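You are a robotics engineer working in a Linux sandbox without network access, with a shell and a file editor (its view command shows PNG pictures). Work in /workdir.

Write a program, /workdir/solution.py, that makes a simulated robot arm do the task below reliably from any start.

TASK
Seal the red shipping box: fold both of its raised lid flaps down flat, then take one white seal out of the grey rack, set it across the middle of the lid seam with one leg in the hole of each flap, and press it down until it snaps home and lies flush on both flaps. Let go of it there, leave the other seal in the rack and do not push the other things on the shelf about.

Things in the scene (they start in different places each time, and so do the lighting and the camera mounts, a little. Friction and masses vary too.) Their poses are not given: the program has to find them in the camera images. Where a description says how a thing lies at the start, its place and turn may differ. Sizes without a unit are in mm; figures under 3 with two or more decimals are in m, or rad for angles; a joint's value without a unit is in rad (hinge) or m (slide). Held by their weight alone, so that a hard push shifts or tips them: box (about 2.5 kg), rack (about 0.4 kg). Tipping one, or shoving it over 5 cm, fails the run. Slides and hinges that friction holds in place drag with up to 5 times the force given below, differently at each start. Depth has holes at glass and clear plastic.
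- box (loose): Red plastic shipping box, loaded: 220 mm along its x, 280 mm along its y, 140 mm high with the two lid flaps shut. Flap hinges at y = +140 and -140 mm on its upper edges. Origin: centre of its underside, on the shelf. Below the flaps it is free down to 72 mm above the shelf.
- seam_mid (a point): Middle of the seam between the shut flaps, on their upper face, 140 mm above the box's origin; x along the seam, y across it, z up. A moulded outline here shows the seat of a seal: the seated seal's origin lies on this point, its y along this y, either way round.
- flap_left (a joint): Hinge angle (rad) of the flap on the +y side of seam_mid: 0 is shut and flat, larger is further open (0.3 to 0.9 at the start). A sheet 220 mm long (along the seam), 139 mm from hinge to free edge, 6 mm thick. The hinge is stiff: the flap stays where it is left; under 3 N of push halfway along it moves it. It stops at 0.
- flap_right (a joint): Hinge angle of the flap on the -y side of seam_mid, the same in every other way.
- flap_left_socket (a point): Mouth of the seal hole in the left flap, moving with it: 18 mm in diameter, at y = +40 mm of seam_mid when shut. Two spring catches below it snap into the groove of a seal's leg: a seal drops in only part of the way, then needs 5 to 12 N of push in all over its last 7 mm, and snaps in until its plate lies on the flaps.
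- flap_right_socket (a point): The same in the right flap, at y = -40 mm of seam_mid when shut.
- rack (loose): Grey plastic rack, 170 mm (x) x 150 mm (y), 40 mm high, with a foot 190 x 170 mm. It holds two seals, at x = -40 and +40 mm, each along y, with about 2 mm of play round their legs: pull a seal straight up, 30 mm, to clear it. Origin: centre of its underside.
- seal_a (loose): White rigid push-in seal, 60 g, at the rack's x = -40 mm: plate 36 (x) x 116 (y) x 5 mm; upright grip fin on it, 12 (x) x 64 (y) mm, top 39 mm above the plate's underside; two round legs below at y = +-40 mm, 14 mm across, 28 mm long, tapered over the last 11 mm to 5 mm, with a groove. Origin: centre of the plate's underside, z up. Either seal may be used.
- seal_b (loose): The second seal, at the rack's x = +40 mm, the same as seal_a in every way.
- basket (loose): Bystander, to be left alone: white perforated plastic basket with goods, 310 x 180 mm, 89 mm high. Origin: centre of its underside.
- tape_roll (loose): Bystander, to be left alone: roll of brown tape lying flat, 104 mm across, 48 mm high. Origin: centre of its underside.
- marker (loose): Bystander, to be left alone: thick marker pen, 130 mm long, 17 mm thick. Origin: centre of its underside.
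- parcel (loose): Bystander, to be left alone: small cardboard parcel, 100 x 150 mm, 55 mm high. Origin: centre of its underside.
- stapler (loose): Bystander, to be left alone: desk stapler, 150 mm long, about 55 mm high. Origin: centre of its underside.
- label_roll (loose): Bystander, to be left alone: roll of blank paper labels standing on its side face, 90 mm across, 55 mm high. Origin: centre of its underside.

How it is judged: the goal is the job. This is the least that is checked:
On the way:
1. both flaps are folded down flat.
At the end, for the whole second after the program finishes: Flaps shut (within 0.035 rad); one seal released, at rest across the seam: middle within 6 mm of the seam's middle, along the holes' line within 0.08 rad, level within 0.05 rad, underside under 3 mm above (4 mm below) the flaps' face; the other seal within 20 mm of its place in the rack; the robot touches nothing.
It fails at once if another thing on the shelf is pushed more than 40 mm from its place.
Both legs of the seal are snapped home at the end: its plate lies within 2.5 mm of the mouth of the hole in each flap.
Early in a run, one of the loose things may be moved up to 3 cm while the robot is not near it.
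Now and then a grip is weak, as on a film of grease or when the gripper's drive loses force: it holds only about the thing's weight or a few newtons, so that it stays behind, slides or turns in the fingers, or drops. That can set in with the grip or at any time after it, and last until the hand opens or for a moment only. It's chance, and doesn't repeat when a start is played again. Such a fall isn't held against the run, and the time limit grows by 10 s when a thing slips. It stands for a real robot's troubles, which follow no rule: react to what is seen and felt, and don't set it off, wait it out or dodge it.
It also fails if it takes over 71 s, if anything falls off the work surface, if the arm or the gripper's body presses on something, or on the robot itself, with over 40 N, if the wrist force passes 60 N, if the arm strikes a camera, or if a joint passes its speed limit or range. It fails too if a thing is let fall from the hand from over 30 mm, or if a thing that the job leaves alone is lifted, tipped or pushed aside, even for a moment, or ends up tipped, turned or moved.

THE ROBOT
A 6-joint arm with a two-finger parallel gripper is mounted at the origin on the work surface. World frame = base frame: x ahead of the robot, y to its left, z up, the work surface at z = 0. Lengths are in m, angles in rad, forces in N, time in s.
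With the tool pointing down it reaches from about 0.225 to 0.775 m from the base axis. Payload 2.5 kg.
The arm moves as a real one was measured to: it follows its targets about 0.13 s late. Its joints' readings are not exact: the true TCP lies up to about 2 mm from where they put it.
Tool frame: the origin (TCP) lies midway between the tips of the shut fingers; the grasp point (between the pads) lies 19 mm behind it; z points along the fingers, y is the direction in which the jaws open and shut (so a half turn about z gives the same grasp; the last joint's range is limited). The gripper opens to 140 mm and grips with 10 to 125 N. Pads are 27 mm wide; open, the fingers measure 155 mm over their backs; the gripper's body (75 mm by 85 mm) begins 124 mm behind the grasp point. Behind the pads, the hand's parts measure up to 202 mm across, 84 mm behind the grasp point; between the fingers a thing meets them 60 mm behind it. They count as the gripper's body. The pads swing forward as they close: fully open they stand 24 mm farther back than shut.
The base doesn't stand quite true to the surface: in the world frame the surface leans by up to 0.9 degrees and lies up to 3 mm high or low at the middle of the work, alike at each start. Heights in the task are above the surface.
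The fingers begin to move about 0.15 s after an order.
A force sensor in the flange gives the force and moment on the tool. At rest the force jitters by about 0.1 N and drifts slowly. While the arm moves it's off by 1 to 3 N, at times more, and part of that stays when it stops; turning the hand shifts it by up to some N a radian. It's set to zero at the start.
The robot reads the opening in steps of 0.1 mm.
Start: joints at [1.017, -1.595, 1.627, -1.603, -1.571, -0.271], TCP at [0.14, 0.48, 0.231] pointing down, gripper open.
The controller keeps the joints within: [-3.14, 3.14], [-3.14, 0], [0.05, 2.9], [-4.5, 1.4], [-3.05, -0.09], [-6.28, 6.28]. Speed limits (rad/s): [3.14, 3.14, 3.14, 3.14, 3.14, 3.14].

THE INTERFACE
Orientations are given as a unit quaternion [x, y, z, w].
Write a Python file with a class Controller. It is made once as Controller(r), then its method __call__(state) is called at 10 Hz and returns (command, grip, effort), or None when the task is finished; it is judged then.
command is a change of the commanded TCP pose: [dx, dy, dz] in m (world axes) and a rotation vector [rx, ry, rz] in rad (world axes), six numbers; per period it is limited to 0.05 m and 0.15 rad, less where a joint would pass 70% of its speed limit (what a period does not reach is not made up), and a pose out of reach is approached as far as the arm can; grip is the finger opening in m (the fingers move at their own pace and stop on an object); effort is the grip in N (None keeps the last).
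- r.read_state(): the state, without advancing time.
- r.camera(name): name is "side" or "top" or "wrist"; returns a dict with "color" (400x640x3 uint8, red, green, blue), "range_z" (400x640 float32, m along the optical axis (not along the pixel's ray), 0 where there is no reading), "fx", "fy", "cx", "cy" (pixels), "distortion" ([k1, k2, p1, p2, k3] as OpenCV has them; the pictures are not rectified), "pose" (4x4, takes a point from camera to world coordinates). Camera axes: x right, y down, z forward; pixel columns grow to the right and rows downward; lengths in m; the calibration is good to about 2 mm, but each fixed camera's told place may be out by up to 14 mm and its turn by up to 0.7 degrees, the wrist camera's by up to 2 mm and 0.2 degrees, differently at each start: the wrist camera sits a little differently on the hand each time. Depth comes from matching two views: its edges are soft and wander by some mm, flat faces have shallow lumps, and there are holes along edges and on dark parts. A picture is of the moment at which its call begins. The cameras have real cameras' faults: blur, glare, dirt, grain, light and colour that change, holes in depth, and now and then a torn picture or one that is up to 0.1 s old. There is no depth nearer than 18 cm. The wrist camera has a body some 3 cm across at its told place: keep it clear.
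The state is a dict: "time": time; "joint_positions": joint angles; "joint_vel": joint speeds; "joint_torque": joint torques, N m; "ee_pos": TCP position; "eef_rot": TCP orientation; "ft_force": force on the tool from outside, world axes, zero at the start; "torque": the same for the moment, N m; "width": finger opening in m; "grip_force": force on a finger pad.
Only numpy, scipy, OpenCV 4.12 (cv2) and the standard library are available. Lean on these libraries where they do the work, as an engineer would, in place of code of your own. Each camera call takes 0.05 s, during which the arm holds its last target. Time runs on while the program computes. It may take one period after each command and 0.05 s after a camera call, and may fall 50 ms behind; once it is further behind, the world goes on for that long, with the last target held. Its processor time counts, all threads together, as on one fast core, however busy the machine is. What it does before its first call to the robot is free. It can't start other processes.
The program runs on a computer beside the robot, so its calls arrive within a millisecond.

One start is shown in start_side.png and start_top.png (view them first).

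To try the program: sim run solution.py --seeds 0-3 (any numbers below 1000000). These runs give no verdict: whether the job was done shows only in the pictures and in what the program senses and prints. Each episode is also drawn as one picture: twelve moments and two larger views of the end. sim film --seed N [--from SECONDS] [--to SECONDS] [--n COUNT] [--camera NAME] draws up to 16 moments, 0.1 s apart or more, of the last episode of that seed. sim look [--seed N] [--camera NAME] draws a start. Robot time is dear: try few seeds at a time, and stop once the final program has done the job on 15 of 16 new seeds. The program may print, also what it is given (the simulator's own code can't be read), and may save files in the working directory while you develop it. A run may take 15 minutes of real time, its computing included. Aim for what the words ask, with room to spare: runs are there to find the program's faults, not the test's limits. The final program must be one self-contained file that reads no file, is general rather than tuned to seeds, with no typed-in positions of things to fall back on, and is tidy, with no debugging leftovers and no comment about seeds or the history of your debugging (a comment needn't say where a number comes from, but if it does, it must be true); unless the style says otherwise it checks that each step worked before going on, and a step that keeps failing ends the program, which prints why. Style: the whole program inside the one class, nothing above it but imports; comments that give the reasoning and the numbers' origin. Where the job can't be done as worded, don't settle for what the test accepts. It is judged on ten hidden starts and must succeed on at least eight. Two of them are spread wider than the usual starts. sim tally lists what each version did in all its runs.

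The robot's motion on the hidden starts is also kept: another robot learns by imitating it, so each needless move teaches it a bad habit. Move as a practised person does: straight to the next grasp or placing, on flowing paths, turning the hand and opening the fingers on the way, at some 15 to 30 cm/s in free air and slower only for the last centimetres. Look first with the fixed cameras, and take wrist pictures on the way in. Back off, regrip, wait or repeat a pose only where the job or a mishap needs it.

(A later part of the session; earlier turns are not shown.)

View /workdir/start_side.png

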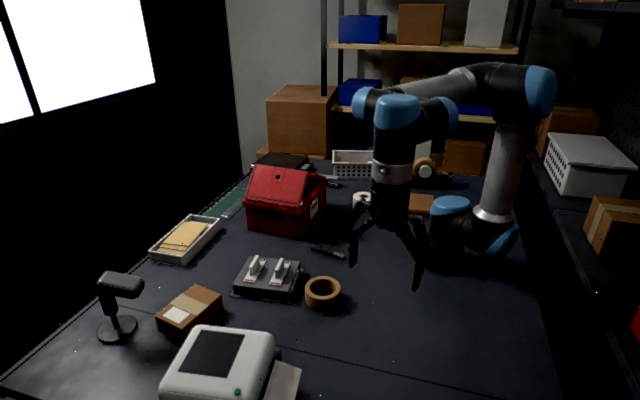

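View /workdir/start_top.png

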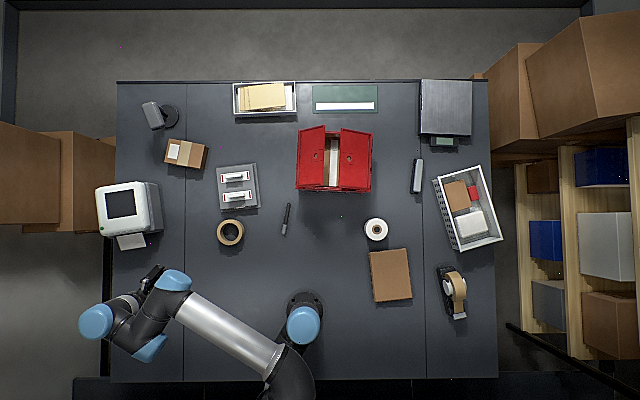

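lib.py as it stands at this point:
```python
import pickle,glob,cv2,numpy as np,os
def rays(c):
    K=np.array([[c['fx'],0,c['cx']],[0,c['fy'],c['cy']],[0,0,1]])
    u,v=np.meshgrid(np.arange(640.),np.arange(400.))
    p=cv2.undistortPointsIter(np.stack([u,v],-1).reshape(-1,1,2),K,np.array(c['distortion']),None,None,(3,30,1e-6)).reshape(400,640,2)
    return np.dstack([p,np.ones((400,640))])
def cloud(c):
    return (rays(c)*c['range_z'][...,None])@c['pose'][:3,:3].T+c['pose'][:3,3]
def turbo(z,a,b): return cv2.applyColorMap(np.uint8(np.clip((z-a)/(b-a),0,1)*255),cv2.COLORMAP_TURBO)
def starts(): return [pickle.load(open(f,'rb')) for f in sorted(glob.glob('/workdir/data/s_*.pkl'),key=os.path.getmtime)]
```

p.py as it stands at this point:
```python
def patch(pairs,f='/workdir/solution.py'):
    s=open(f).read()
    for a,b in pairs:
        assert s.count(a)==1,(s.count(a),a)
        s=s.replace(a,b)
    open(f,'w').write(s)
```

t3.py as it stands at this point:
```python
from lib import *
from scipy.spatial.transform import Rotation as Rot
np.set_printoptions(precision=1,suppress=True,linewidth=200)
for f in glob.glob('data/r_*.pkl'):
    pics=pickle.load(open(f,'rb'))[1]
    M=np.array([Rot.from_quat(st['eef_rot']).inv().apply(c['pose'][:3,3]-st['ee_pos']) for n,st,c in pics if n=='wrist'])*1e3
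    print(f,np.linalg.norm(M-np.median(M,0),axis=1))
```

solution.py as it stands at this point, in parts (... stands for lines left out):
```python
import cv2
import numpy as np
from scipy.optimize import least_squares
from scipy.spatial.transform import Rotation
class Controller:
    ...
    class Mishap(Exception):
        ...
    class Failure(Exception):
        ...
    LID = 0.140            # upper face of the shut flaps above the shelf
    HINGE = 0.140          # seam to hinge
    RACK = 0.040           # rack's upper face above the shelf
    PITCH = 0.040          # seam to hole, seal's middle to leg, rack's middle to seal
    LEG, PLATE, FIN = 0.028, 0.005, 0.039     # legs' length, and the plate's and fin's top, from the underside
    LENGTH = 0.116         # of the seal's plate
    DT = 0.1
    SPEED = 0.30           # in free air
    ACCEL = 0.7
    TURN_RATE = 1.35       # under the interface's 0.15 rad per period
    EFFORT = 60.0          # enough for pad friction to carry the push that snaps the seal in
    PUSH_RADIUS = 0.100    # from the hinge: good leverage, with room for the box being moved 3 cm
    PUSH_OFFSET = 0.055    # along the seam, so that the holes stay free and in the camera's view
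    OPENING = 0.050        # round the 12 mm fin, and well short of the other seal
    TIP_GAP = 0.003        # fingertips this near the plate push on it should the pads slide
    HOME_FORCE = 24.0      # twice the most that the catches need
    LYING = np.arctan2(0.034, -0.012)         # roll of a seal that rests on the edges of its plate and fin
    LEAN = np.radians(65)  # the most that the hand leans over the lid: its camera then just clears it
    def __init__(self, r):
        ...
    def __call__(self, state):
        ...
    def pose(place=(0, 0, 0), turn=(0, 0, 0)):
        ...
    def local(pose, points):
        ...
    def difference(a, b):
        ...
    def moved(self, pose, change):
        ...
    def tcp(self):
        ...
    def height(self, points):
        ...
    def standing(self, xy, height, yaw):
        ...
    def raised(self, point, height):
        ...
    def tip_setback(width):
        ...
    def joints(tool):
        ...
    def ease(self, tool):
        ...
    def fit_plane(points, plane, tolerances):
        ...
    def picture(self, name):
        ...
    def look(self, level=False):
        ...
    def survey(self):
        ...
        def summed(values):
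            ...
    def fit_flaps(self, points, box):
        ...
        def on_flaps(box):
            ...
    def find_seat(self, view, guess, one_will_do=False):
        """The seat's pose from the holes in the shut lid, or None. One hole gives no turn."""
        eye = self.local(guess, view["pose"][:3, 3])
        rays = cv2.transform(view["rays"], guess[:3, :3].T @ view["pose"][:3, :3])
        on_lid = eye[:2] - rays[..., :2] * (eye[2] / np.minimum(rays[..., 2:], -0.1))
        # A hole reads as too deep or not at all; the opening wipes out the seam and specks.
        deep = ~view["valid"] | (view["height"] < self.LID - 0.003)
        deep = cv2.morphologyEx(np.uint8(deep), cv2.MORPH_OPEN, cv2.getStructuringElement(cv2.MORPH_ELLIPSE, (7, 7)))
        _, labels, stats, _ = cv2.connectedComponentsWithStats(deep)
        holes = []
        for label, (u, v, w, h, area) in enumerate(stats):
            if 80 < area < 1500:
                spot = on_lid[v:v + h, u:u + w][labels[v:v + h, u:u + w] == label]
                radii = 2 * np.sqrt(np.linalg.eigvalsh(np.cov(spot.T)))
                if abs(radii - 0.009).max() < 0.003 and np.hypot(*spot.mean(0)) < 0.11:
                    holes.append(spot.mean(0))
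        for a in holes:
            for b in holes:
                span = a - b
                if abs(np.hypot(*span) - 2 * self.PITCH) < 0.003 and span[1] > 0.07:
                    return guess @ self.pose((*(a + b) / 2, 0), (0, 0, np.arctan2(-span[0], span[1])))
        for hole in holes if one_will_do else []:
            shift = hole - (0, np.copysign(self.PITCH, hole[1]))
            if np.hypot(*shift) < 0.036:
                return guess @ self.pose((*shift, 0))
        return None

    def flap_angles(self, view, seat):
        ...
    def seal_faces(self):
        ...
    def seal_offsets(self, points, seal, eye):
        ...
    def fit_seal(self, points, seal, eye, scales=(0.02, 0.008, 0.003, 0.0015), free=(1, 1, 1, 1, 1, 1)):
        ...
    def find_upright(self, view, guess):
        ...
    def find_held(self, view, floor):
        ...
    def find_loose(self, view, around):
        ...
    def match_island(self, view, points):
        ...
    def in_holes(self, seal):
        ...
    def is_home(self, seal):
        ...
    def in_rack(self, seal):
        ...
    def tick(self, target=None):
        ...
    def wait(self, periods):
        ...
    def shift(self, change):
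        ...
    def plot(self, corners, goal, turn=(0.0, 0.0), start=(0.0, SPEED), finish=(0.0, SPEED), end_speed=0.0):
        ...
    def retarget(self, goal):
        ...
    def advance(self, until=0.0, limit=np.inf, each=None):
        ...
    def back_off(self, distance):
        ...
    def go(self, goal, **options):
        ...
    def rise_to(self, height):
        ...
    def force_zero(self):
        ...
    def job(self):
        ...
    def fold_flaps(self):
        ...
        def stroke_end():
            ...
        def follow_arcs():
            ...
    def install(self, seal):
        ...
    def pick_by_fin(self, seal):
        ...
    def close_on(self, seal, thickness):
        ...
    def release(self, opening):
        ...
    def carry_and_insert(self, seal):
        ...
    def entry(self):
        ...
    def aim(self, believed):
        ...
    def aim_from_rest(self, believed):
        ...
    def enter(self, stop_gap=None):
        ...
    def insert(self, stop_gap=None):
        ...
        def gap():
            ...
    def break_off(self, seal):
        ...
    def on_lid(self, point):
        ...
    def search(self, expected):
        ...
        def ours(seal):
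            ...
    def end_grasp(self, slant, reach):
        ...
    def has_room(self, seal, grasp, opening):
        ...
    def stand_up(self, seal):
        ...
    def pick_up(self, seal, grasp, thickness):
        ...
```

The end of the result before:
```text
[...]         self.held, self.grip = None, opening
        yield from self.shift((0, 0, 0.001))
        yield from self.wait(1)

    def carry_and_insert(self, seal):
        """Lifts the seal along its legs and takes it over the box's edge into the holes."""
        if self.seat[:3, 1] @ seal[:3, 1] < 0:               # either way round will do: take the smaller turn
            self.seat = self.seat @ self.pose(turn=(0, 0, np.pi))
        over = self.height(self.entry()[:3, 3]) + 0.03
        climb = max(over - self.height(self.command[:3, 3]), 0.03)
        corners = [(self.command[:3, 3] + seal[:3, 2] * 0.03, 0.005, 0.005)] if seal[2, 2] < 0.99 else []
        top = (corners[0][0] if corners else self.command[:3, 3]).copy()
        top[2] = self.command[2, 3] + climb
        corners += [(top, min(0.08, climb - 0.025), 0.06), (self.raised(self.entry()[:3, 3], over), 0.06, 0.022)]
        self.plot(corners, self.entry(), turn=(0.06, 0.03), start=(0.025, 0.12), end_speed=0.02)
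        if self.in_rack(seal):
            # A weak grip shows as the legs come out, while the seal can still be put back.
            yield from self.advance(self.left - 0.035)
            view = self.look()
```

```bash
cd /workdir; cat > t6.py <<'E'
from lib import *
import re
src=open('solution.py').read().replace("                if abs(radii - 0.009).max() < 0.003 and","                if np.hypot(*(abs(spot.mean(0))-(0,.04)))<.008: self.dbg.append((area,*(radii*1e3).round(1)))\n                if abs(radii - 0.009).max() < 0.003 and")
exec(src)
np.set_printoptions(precision=1,suppress=True,linewidth=200)
class R:
    def camera(s,n): return dict(s.c)
r=R()
for f in glob.glob('data/r_*.pkl'):
    log,pics,seat,shelf=pickle.load(open(f,'rb'))
    c=Controller(r);c.shelf=shelf;c.seat=seat;W=[p for p in pics if p[0]=='wrist'];c.state=W[0][1];c.mount=np.linalg.inv(W[0][2]['pose'])@c.tcp();print(f)
    for n,st,p in W[3:]:
        if np.linalg.norm(st['ee_pos']-seat[:3,3])>.2 or st['time']>11: continue
        r.c=p;c.state=st;c.dbg=[];o=c.find_seat(c.look(),seat,True)
        if c.dbg: print('  ',round(st['time'],1),np.array(c.dbg).ravel(),None if o is None else c.difference(seat,o)[:2]*1e3)
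E
python3 t6.py
```

```text
data/r_3404900.pkl
data/r_3755440.pkl
   4.4 [694.    9.4   9.5 648.    9.2   9.2] [ 3.6 -0.1]
   9.0 [434.    9.2  10.2 456.    9.5  10.7] [3.2 1.4]
   10.3 [394.    9.9  10.7 182.    6.3   9.5] [3.4 0.8]
data/r_3561137.pkl
   9.8 [498.   10.   10.6 488.   10.3  11. ] [0.1 1.1]
   10.1 [238.    5.5   9.3] None
data/r_3377926.pkl
   3.4 [726.    9.    9.7 691.    9.3   9.5] [2.6 1.3]
data/r_3653167.pkl
   8.8 [451.    9.3  10.4] [0.1 3. ]
   9.4 [436.    9.3  10.3] [0.6 1.1]
data/r_3682185.pkl
   3.7 [706.    9.4   9.7 662.    9.    9.7] [-0.1  0.1]
   8.7 [462.    9.6  10.4 470.   10.   10.6] [ 0.1 -0.1]
   10.2 [397.    9.2  11.5 294.    9.2  10.3] [0.3 0.8]
data/r_3736994.pkl
   4.7 [708.    9.2  10.  648.    9.    9.5] [-0.4 -0.3]
   9.8 [456.    9.4  10.5 436.    9.4  10.5] [0.4 0.3]
data/r_3519850.pkl
   8.0 [455.    9.4  10.9 455.    9.7  10.9] [ 0.  -0.5]
   8.1 [423.    8.9  10.5 391.    9.2  10.4] [-0.   0.5]
   8.6 [134.    3.8   7.5] None
data/r_3326959.pkl
   4.1 [160.    7.4   8.1] [-1.1  7.9]
   4.6 [232.    7.9   9.1] [-0.7  9.2]
   6.3 [716.    9.5   9.7 677.    8.8  10.1] [-0.   1.3]
```

```bash
cd /workdir; cat > e9.py <<'E'
from p import patch
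patch([('''                if abs(radii - 0.009).max() < 0.003 and np.hypot(*spot.mean(0)) < 0.11:
''','''                # Soft depth edges make the 9 mm radius read about 1 mm too large.
                if abs(radii - 0.0102).max() < 0.003 and np.hypot(*spot.mean(0)) < 0.11:
'''),("2 * self.PITCH) < 0.003 and","2 * self.PITCH) < 0.004 and")])
E
python3 e9.py; awk 'length>120' solution.py; sim run solution.py --seeds 100-103; sim run solution.py --seeds 104-107
```

```text
seed 100: ran (13.55 s)
  peaks (forces smoothed over 0.04 s; joint_speed as a share of its limit): {'wrist_N': 39.32, 'joint_speed': 0.52}
  printed:
    done: the flaps are shut and the seal lies flush
seed 101: ran (13.25 s)
  peaks (forces smoothed over 0.04 s; joint_speed as a share of its limit): {'wrist_N': 31.79, 'joint_speed': 0.58}
  printed:
    done: the flaps are shut and the seal lies flush
seed 102: ran (12.95 s)
  peaks (forces smoothed over 0.04 s; joint_speed as a share of its limit): {'wrist_N': 33.08, 'joint_speed': 0.56}
  printed:
    done: the flaps are shut and the seal lies flush
seed 103: ran (12.95 s)
  peaks (forces smoothed over 0.04 s; joint_speed as a share of its limit): {'wrist_N': 28.76, 'joint_speed': 0.56}
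  printed:
    done: the flaps are shut and the seal lies flush
seed 100 drawn, picture: /workdir/pics/film_27_100.png
seed 101 drawn, picture: /workdir/pics/film_27_101.png
seed 102 drawn, picture: /workdir/pics/film_27_102.png
seed 103 drawn, picture: /workdir/pics/film_27_103.png
4 run
seed 104: ran (13.6 s, 0.05 s of it while the program computed)
  peaks (forces smoothed over 0.04 s; joint_speed as a share of its limit): {'wrist_N': 37.18, 'joint_speed': 0.56}
  printed:
    done: the flaps are shut and the seal lies flush
seed 105: ran (14.13 s, 0.08 s of it while the program computed)
  peaks (forces smoothed over 0.04 s; joint_speed as a share of its limit): {'wrist_N': 35.65, 'joint_speed': 0.56}
  printed:
    done: the flaps are shut and the seal lies flush
seed 106: ran (13.52 s, 0.07 s of it while the program computed)
  peaks (forces smoothed over 0.04 s; joint_speed as a share of its limit): {'wrist_N': 26.92, 'joint_speed': 0.6}
  printed:
    done: the flaps are shut and the seal lies flush
seed 107: ran (13.95 s)
  peaks (forces smoothed over 0.04 s; joint_speed as a share of its limit): {'wrist_N': 36.21, 'joint_speed': 0.63}
  printed:
    done: the flaps are shut and the seal lies flush
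seed 104 drawn, picture: /workdir/pics/film_31_104.png
seed 105 drawn, picture: /workdir/pics/film_31_105.png
seed 106 drawn, picture: /workdir/pics/film_31_106.png
seed 107 drawn, picture: /workdir/pics/film_31_107.png
4 run
```

```bash
cd /workdir; sim run solution.py --seeds 108-111; sim run solution.py --seeds 112-115; sim tally; python3 - <<'E'
import cv2,glob,numpy as np
ims=[]
for s in range(100,116):
    im=cv2.imread(sorted(glob.glob('pics/film_*_%d.png'%s))[-1])
    a=np.hstack([im[775:1005,200:410],cv2.resize(im[790:960,730:1070],(460,230))]);cv2.putText(a,str(s),(3,18),0,.6,(0,255,255),2);ims.append(a)
for k in (0,1): cv2.imwrite('pics/end%d.png'%k,np.vstack([np.hstack(ims[8*k+i:8*k+i+2]) for i in range(0,8,2)]))
E
```

View /workdir/pics/end0.png

View /workdir/pics/end1.png

```text
seed 108: ran (14.02 s, 0.07 s of it while the program computed)
  peaks (forces smoothed over 0.04 s; joint_speed as a share of its limit): {'wrist_N': 33.02, 'joint_speed': 0.58}
  printed:
    done: the flaps are shut and the seal lies flush
seed 109: ran (12.87 s, 0.07 s of it while the program computed)
  peaks (forces smoothed over 0.04 s; joint_speed as a share of its limit): {'wrist_N': 41.97, 'joint_speed': 0.54}
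  printed:
    done: the flaps are shut and the seal lies flush
seed 110: ran (12.72 s, 0.07 s of it while the program computed)
  peaks (forces smoothed over 0.04 s; joint_speed as a share of its limit): {'wrist_N': 28.57, 'joint_speed': 0.52}
  printed:
    done: the flaps are shut and the seal lies flush
seed 111: ran (14.01 s, 0.06 s of it while the program computed)
  peaks (forces smoothed over 0.04 s; joint_speed as a share of its limit): {'wrist_N': 39.06, 'joint_speed': 0.55}
  printed:
    done: the flaps are shut and the seal lies flush
seed 108 drawn, picture: /workdir/pics/film_35_108.png
seed 109 drawn, picture: /workdir/pics/film_35_109.png
seed 110 drawn, picture: /workdir/pics/film_35_110.png
seed 111 drawn, picture: /workdir/pics/film_35_111.png
4 run
seed 112: ran (13.95 s)
  peaks (forces smoothed over 0.04 s; joint_speed as a share of its limit): {'wrist_N': 34.63, 'joint_speed': 0.57}
  printed:
    done: the flaps are shut and the seal lies flush
seed 113: ran (14.75 s)
  peaks (forces smoothed over 0.04 s; joint_speed as a share of its limit): {'wrist_N': 31.98, 'joint_speed': 0.56}
  printed:
    done: the flaps are shut and the seal lies flush
seed 114: ran (12.45 s)
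  peaks (forces smoothed over 0.04 s; joint_speed as a share of its limit): {'wrist_N': 34.07, 'joint_speed': 0.56}
  printed:
    done: the flaps are shut and the seal lies flush
seed 115: ran (13.25 s)
  peaks (forces smoothed over 0.04 s; joint_speed as a share of its limit): {'wrist_N': 31.73, 'joint_speed': 0.48}
  printed:
    done: the flaps are shut and the seal lies flush
seed 112 drawn, picture: /workdir/pics/film_39_112.png
seed 113 drawn, picture: /workdir/pics/film_39_113.png
seed 114 drawn, picture: /workdir/pics/film_39_114.png
seed 115 drawn, picture: /workdir/pics/film_39_115.png
4 run
versions 1-1: 8 runs
version 2, ex1.py: 1 runs, on seeds 0; peak wrist force 46 N, highest fall 0 mm, largest shift of a thing to be left alone 0 mm
version 3, dev.py: 2 runs, on seeds 0-1; peak wrist force 35 N, highest fall 0 mm, largest shift of a thing to be left alone 0 mm
version 4, dev.py: 4 runs, on seeds 2-5; peak wrist force 35 N, highest fall 0 mm, largest shift of a thing to be left alone 0 mm
version 5, dropA.py: 1 runs, on seeds 1; peak wrist force 32 N, highest fall 95 mm, largest shift of a thing to be left alone 0 mm
version 6, dropB.py: 1 runs, on seeds 3; peak wrist force 20 N, highest fall 24 mm, largest shift of a thing to be left alone 0 mm
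version 7, dropA.py: 1 runs, on seeds 1; peak wrist force 32 N, highest fall 96 mm, largest shift of a thing to be left alone 29 mm
version 8, dropA.py: 1 runs, on seeds 1; peak wrist force 33 N, highest fall 96 mm, largest shift of a thing to be left alone 28 mm
version 9, dropB.py: 1 runs, on seeds 6; peak wrist force 32 N, highest fall 24 mm, largest shift of a thing to be left alone 0 mm
version 10, miss.py: 1 runs, on seeds 7; peak wrist force 30 N, highest fall 0 mm, largest shift of a thing to be left alone 0 mm
version 11, dropC.py: 1 runs, on seeds 8; peak wrist force 56 N, highest fall 29 mm, largest shift of a thing to be left alone 0 mm
version 12, dropC.py: 1 runs, on seeds 8; peak wrist force 33 N, highest fall 23 mm, largest shift of a thing to be left alone 0 mm
version 13, solution.py as it stands: 16 runs, on seeds 100-115; peak wrist force 42 N, highest fall 0 mm, largest shift of a thing to be left alone 1 mm
```

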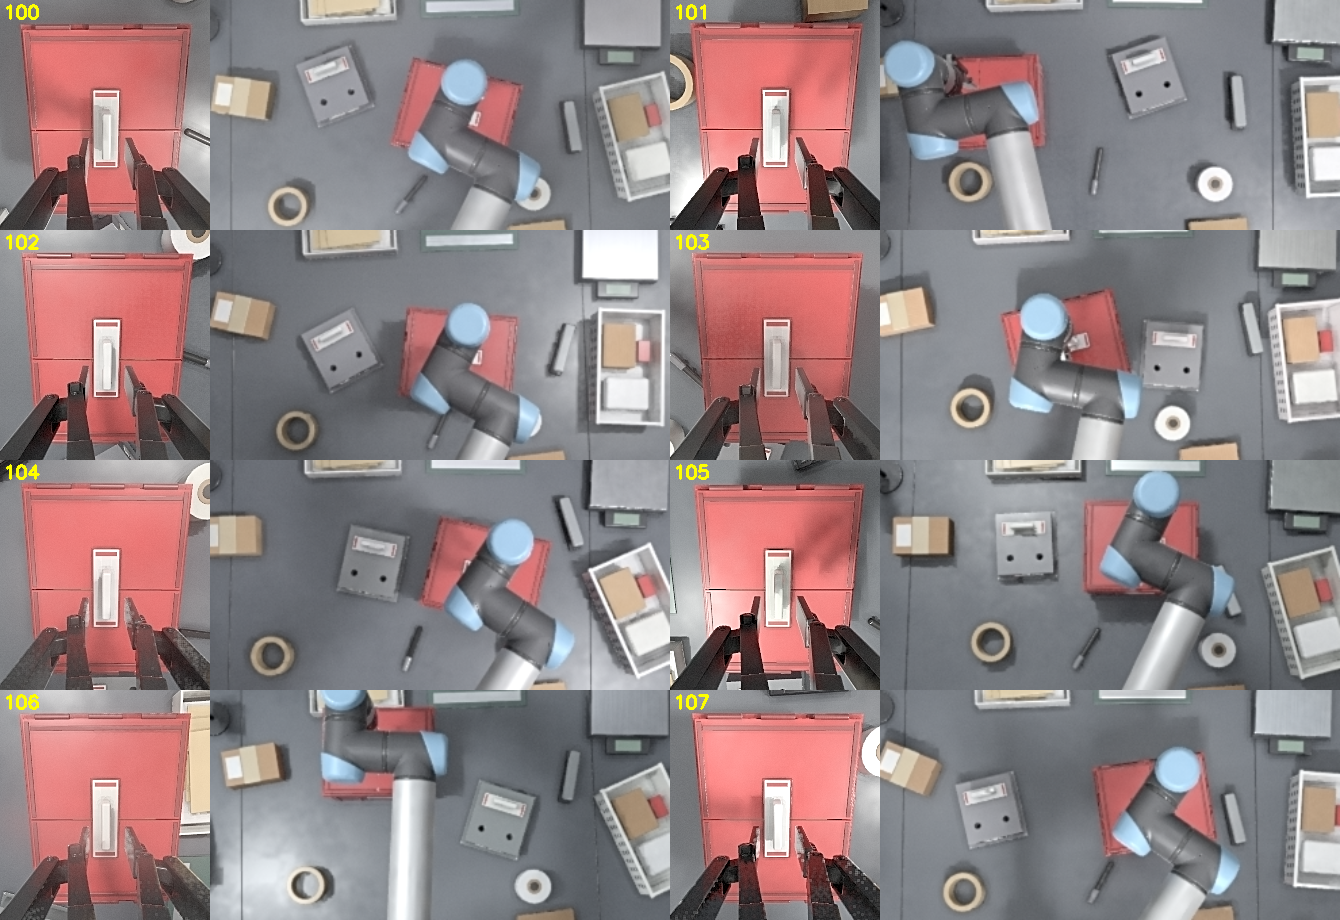

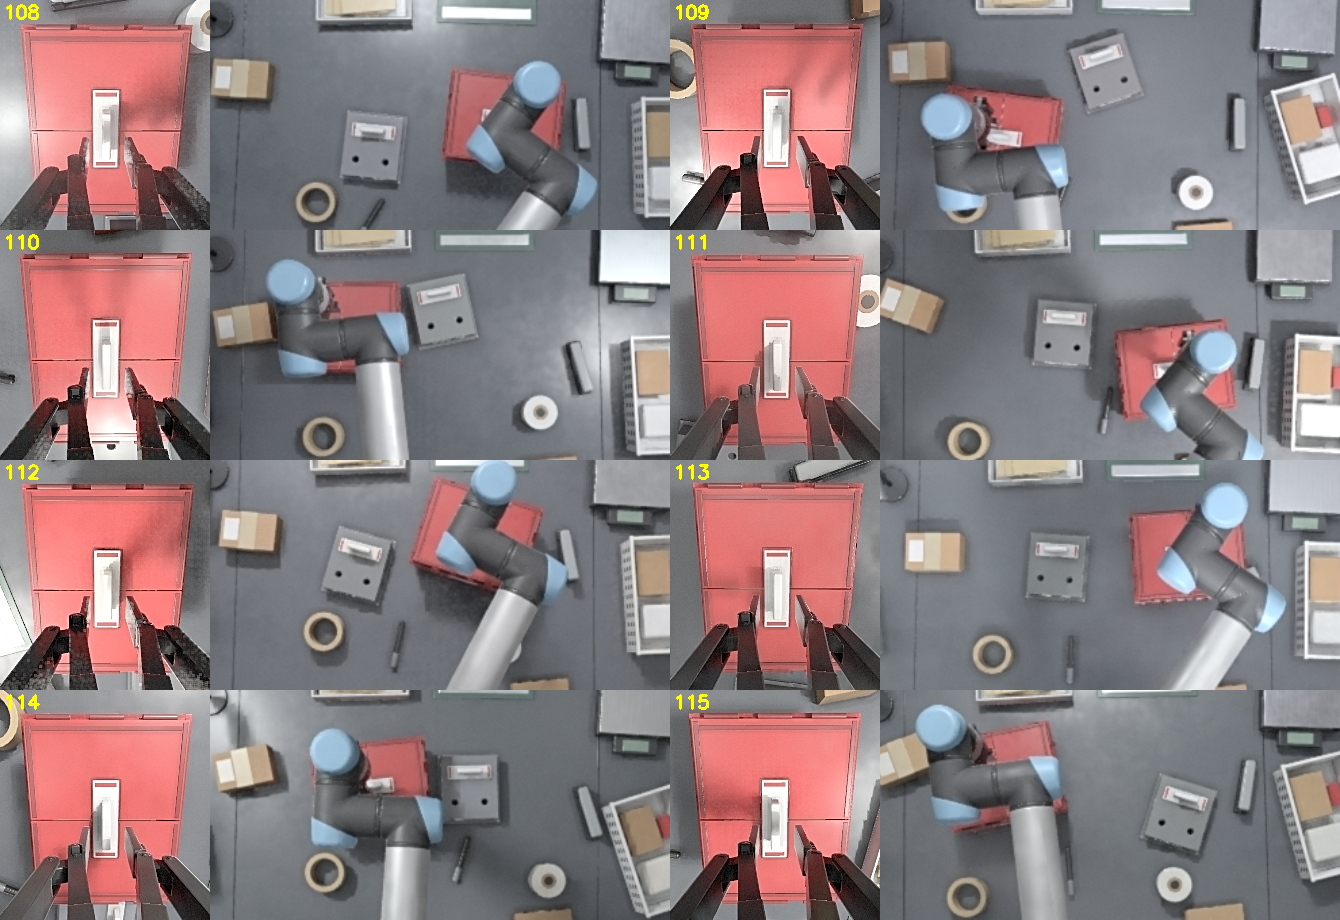

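```bash
cd /workdir; sim film --seed 1 --from 7.7 --to 14.5 --n 16 --camera wrist | tee /tmp/o; cp $(grep -o '/workdir.*png' /tmp/o) pics/a.png
```

View /workdir/pics/a.png

```text
picture: /workdir/pics/part_1_1.png
```

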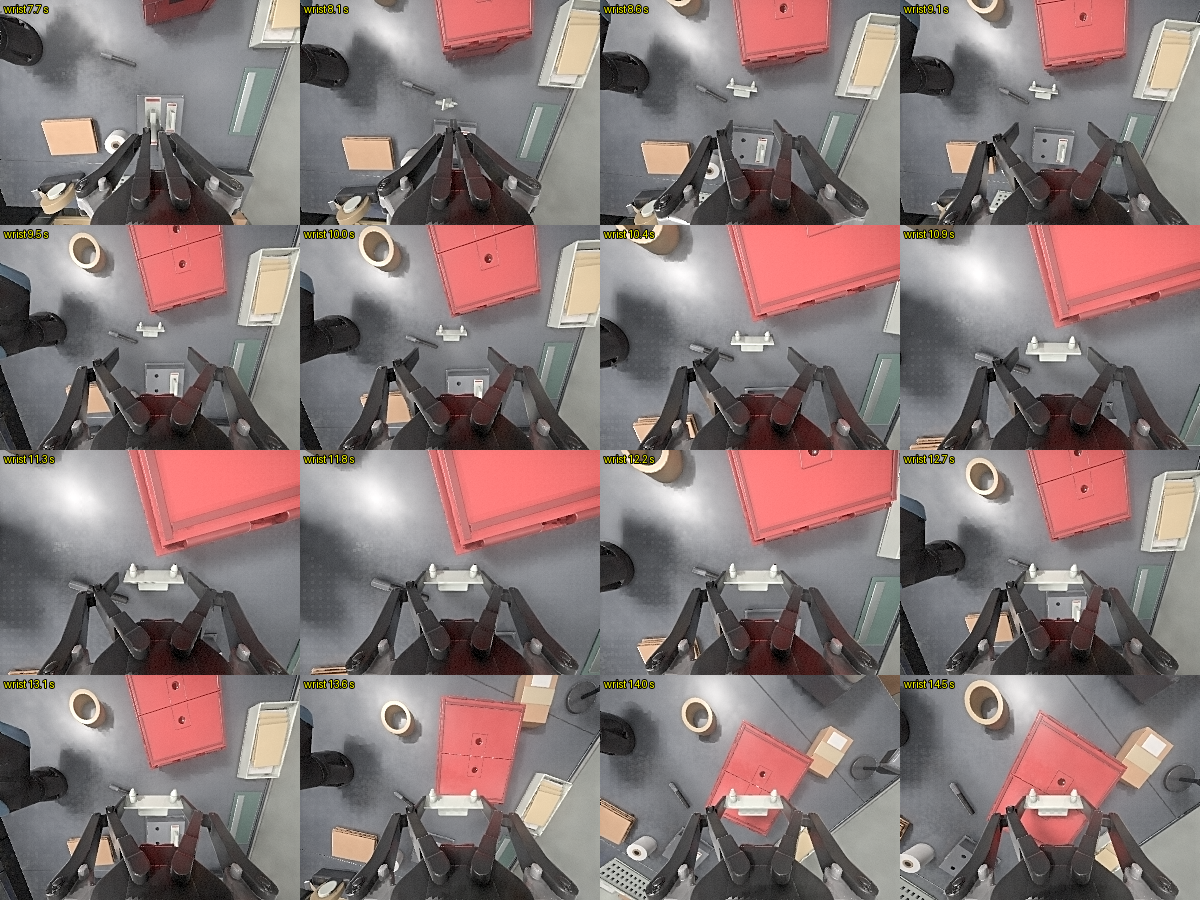

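```bash
cd /workdir; cat > t7.py <<'E'
from lib import *
log,pics,seat,shelf=pickle.load(open('data/r_3377926.pkl','rb'))
out=[]
for n,st,c in pics:
    P=cloud(c);h=P[...,2]-P[...,:2]@shelf[:2]-shelf[2]
    k=(c['range_z']>0)&(abs(P[...,0]-.4)<.15)&(abs(P[...,1]+.02)<.12)&(h<.05)
    if n=='wrist' and k.sum()>5000:
        im=np.full((150,120),-1.);im[((.55-P[k][:,0])/.002).astype(int),((.1-P[k][:,1])/.002).astype(int)]=h[k]
        im=cv2.resize(turbo(cv2.dilate(im,np.ones((2,2))),-.005,.03),None,fx=2,fy=2,interpolation=0);im[::50]=255;im[:,::50]=255;cv2.putText(im,'%.1f'%st['time'],(3,18),0,.6,(0,255,255),2);out.append(im)
cv2.imwrite('pics/a.png',np.hstack(out[:8]))
E
python3 t7.py
```

View /workdir/pics/a.png

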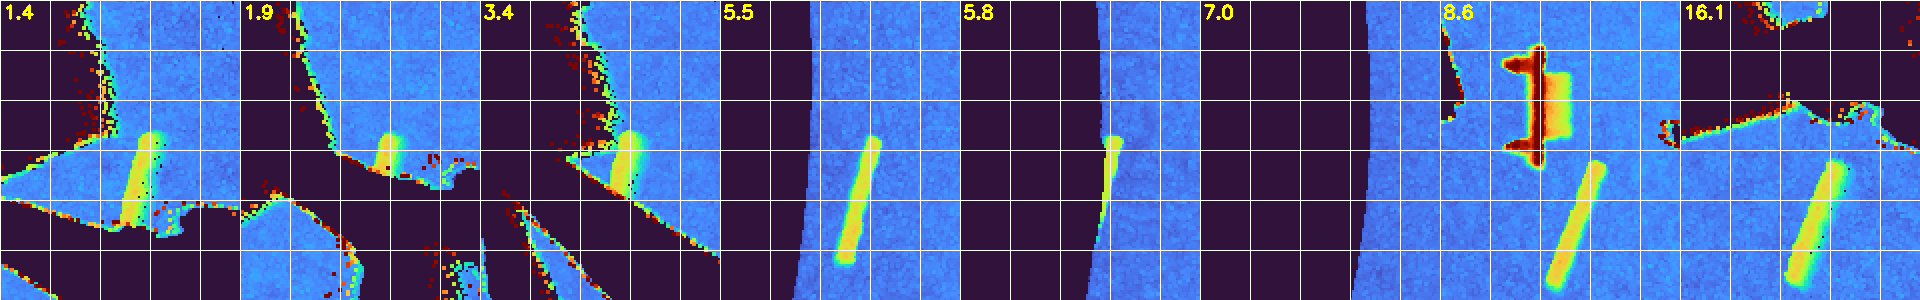

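```bash
cd /workdir; cat > t8.py <<'E'
from lib import *
import solution
from scipy.spatial.transform import Rotation as Rot
np.set_printoptions(precision=3,suppress=True,linewidth=200)
log,pics,seat,shelf=pickle.load(open('data/r_3377926.pkl','rb'))
class R:
    def camera(s,n): return dict(s.c)
def make(t):
    r=R();c=solution.Controller(r);c.shelf=shelf;c.seat=seat.copy();c.slot=np.eye(4)
    n,st,p=min(pics,key=lambda q:abs(q[1]['time']-t));r.c=p;c.state=st;c.command=c.tcp();c.mount=np.linalg.inv(p['pose'])@c.tcp();c.view=c.look()
    return c,dict(st),c.find_loose(c.view,st['ee_pos'])[0]
def run(c,st,g,w,stop):
    c.steps=g;n=0;low=9
    while (o:=c(st)) is not None:
        n+=1;T=c.command;low=min(low,c.height(T[:3,3]))
        st=dict(st,ee_pos=T[:3,3],eef_rot=Rot.from_matrix(T[:3,:3]).as_quat(),width=max(o[1],w),grip_force=60.*(o[1]<w),ft_force=np.array([0,0,max(0,stop-c.height(T[:3,3]))*13e3]))
    print('ticks',n,'lowest TCP',round(low,4),'end',c.command[:3,3],c.command[:3,2])
c,st,s=make(26.24);print('in holes',c.in_holes(s),'home',c.is_home(s));run(c,st,c.install(s),.0095,.148)
c,st,s=make(8.6);room=c.has_room;c.has_room=lambda s,g,o:o<.1 and room(s,g,o);run(c,st,c.stand_up(s),.0025,0)
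E
python3 t8.py; mkdir -p dev; mv cap.py ex1.py v*.py t?.py e?.py edit.py k.py p.py lib.py dev.py devtail.py drop* miss* tail.txt data dev/; rm -rf __pycache__; ls; sim tally | tail -1
```

```text
in holes True home False
ticks 36 lowest TCP 0.1459 end [0.514 0.244 0.214] [ 0.012 -0.001 -1.   ]
ticks 78 lowest TCP 0.0133 end [0.47  0.198 0.234] [ 0.012 -0.001 -1.   ]
dev
pics
solution.py
start_side.png
start_top.png
version 13, solution.py as it stands: 16 runs, on seeds 100-115; peak wrist force 42 N, highest fall 0 mm, largest shift of a thing to be left alone 1 mm
```

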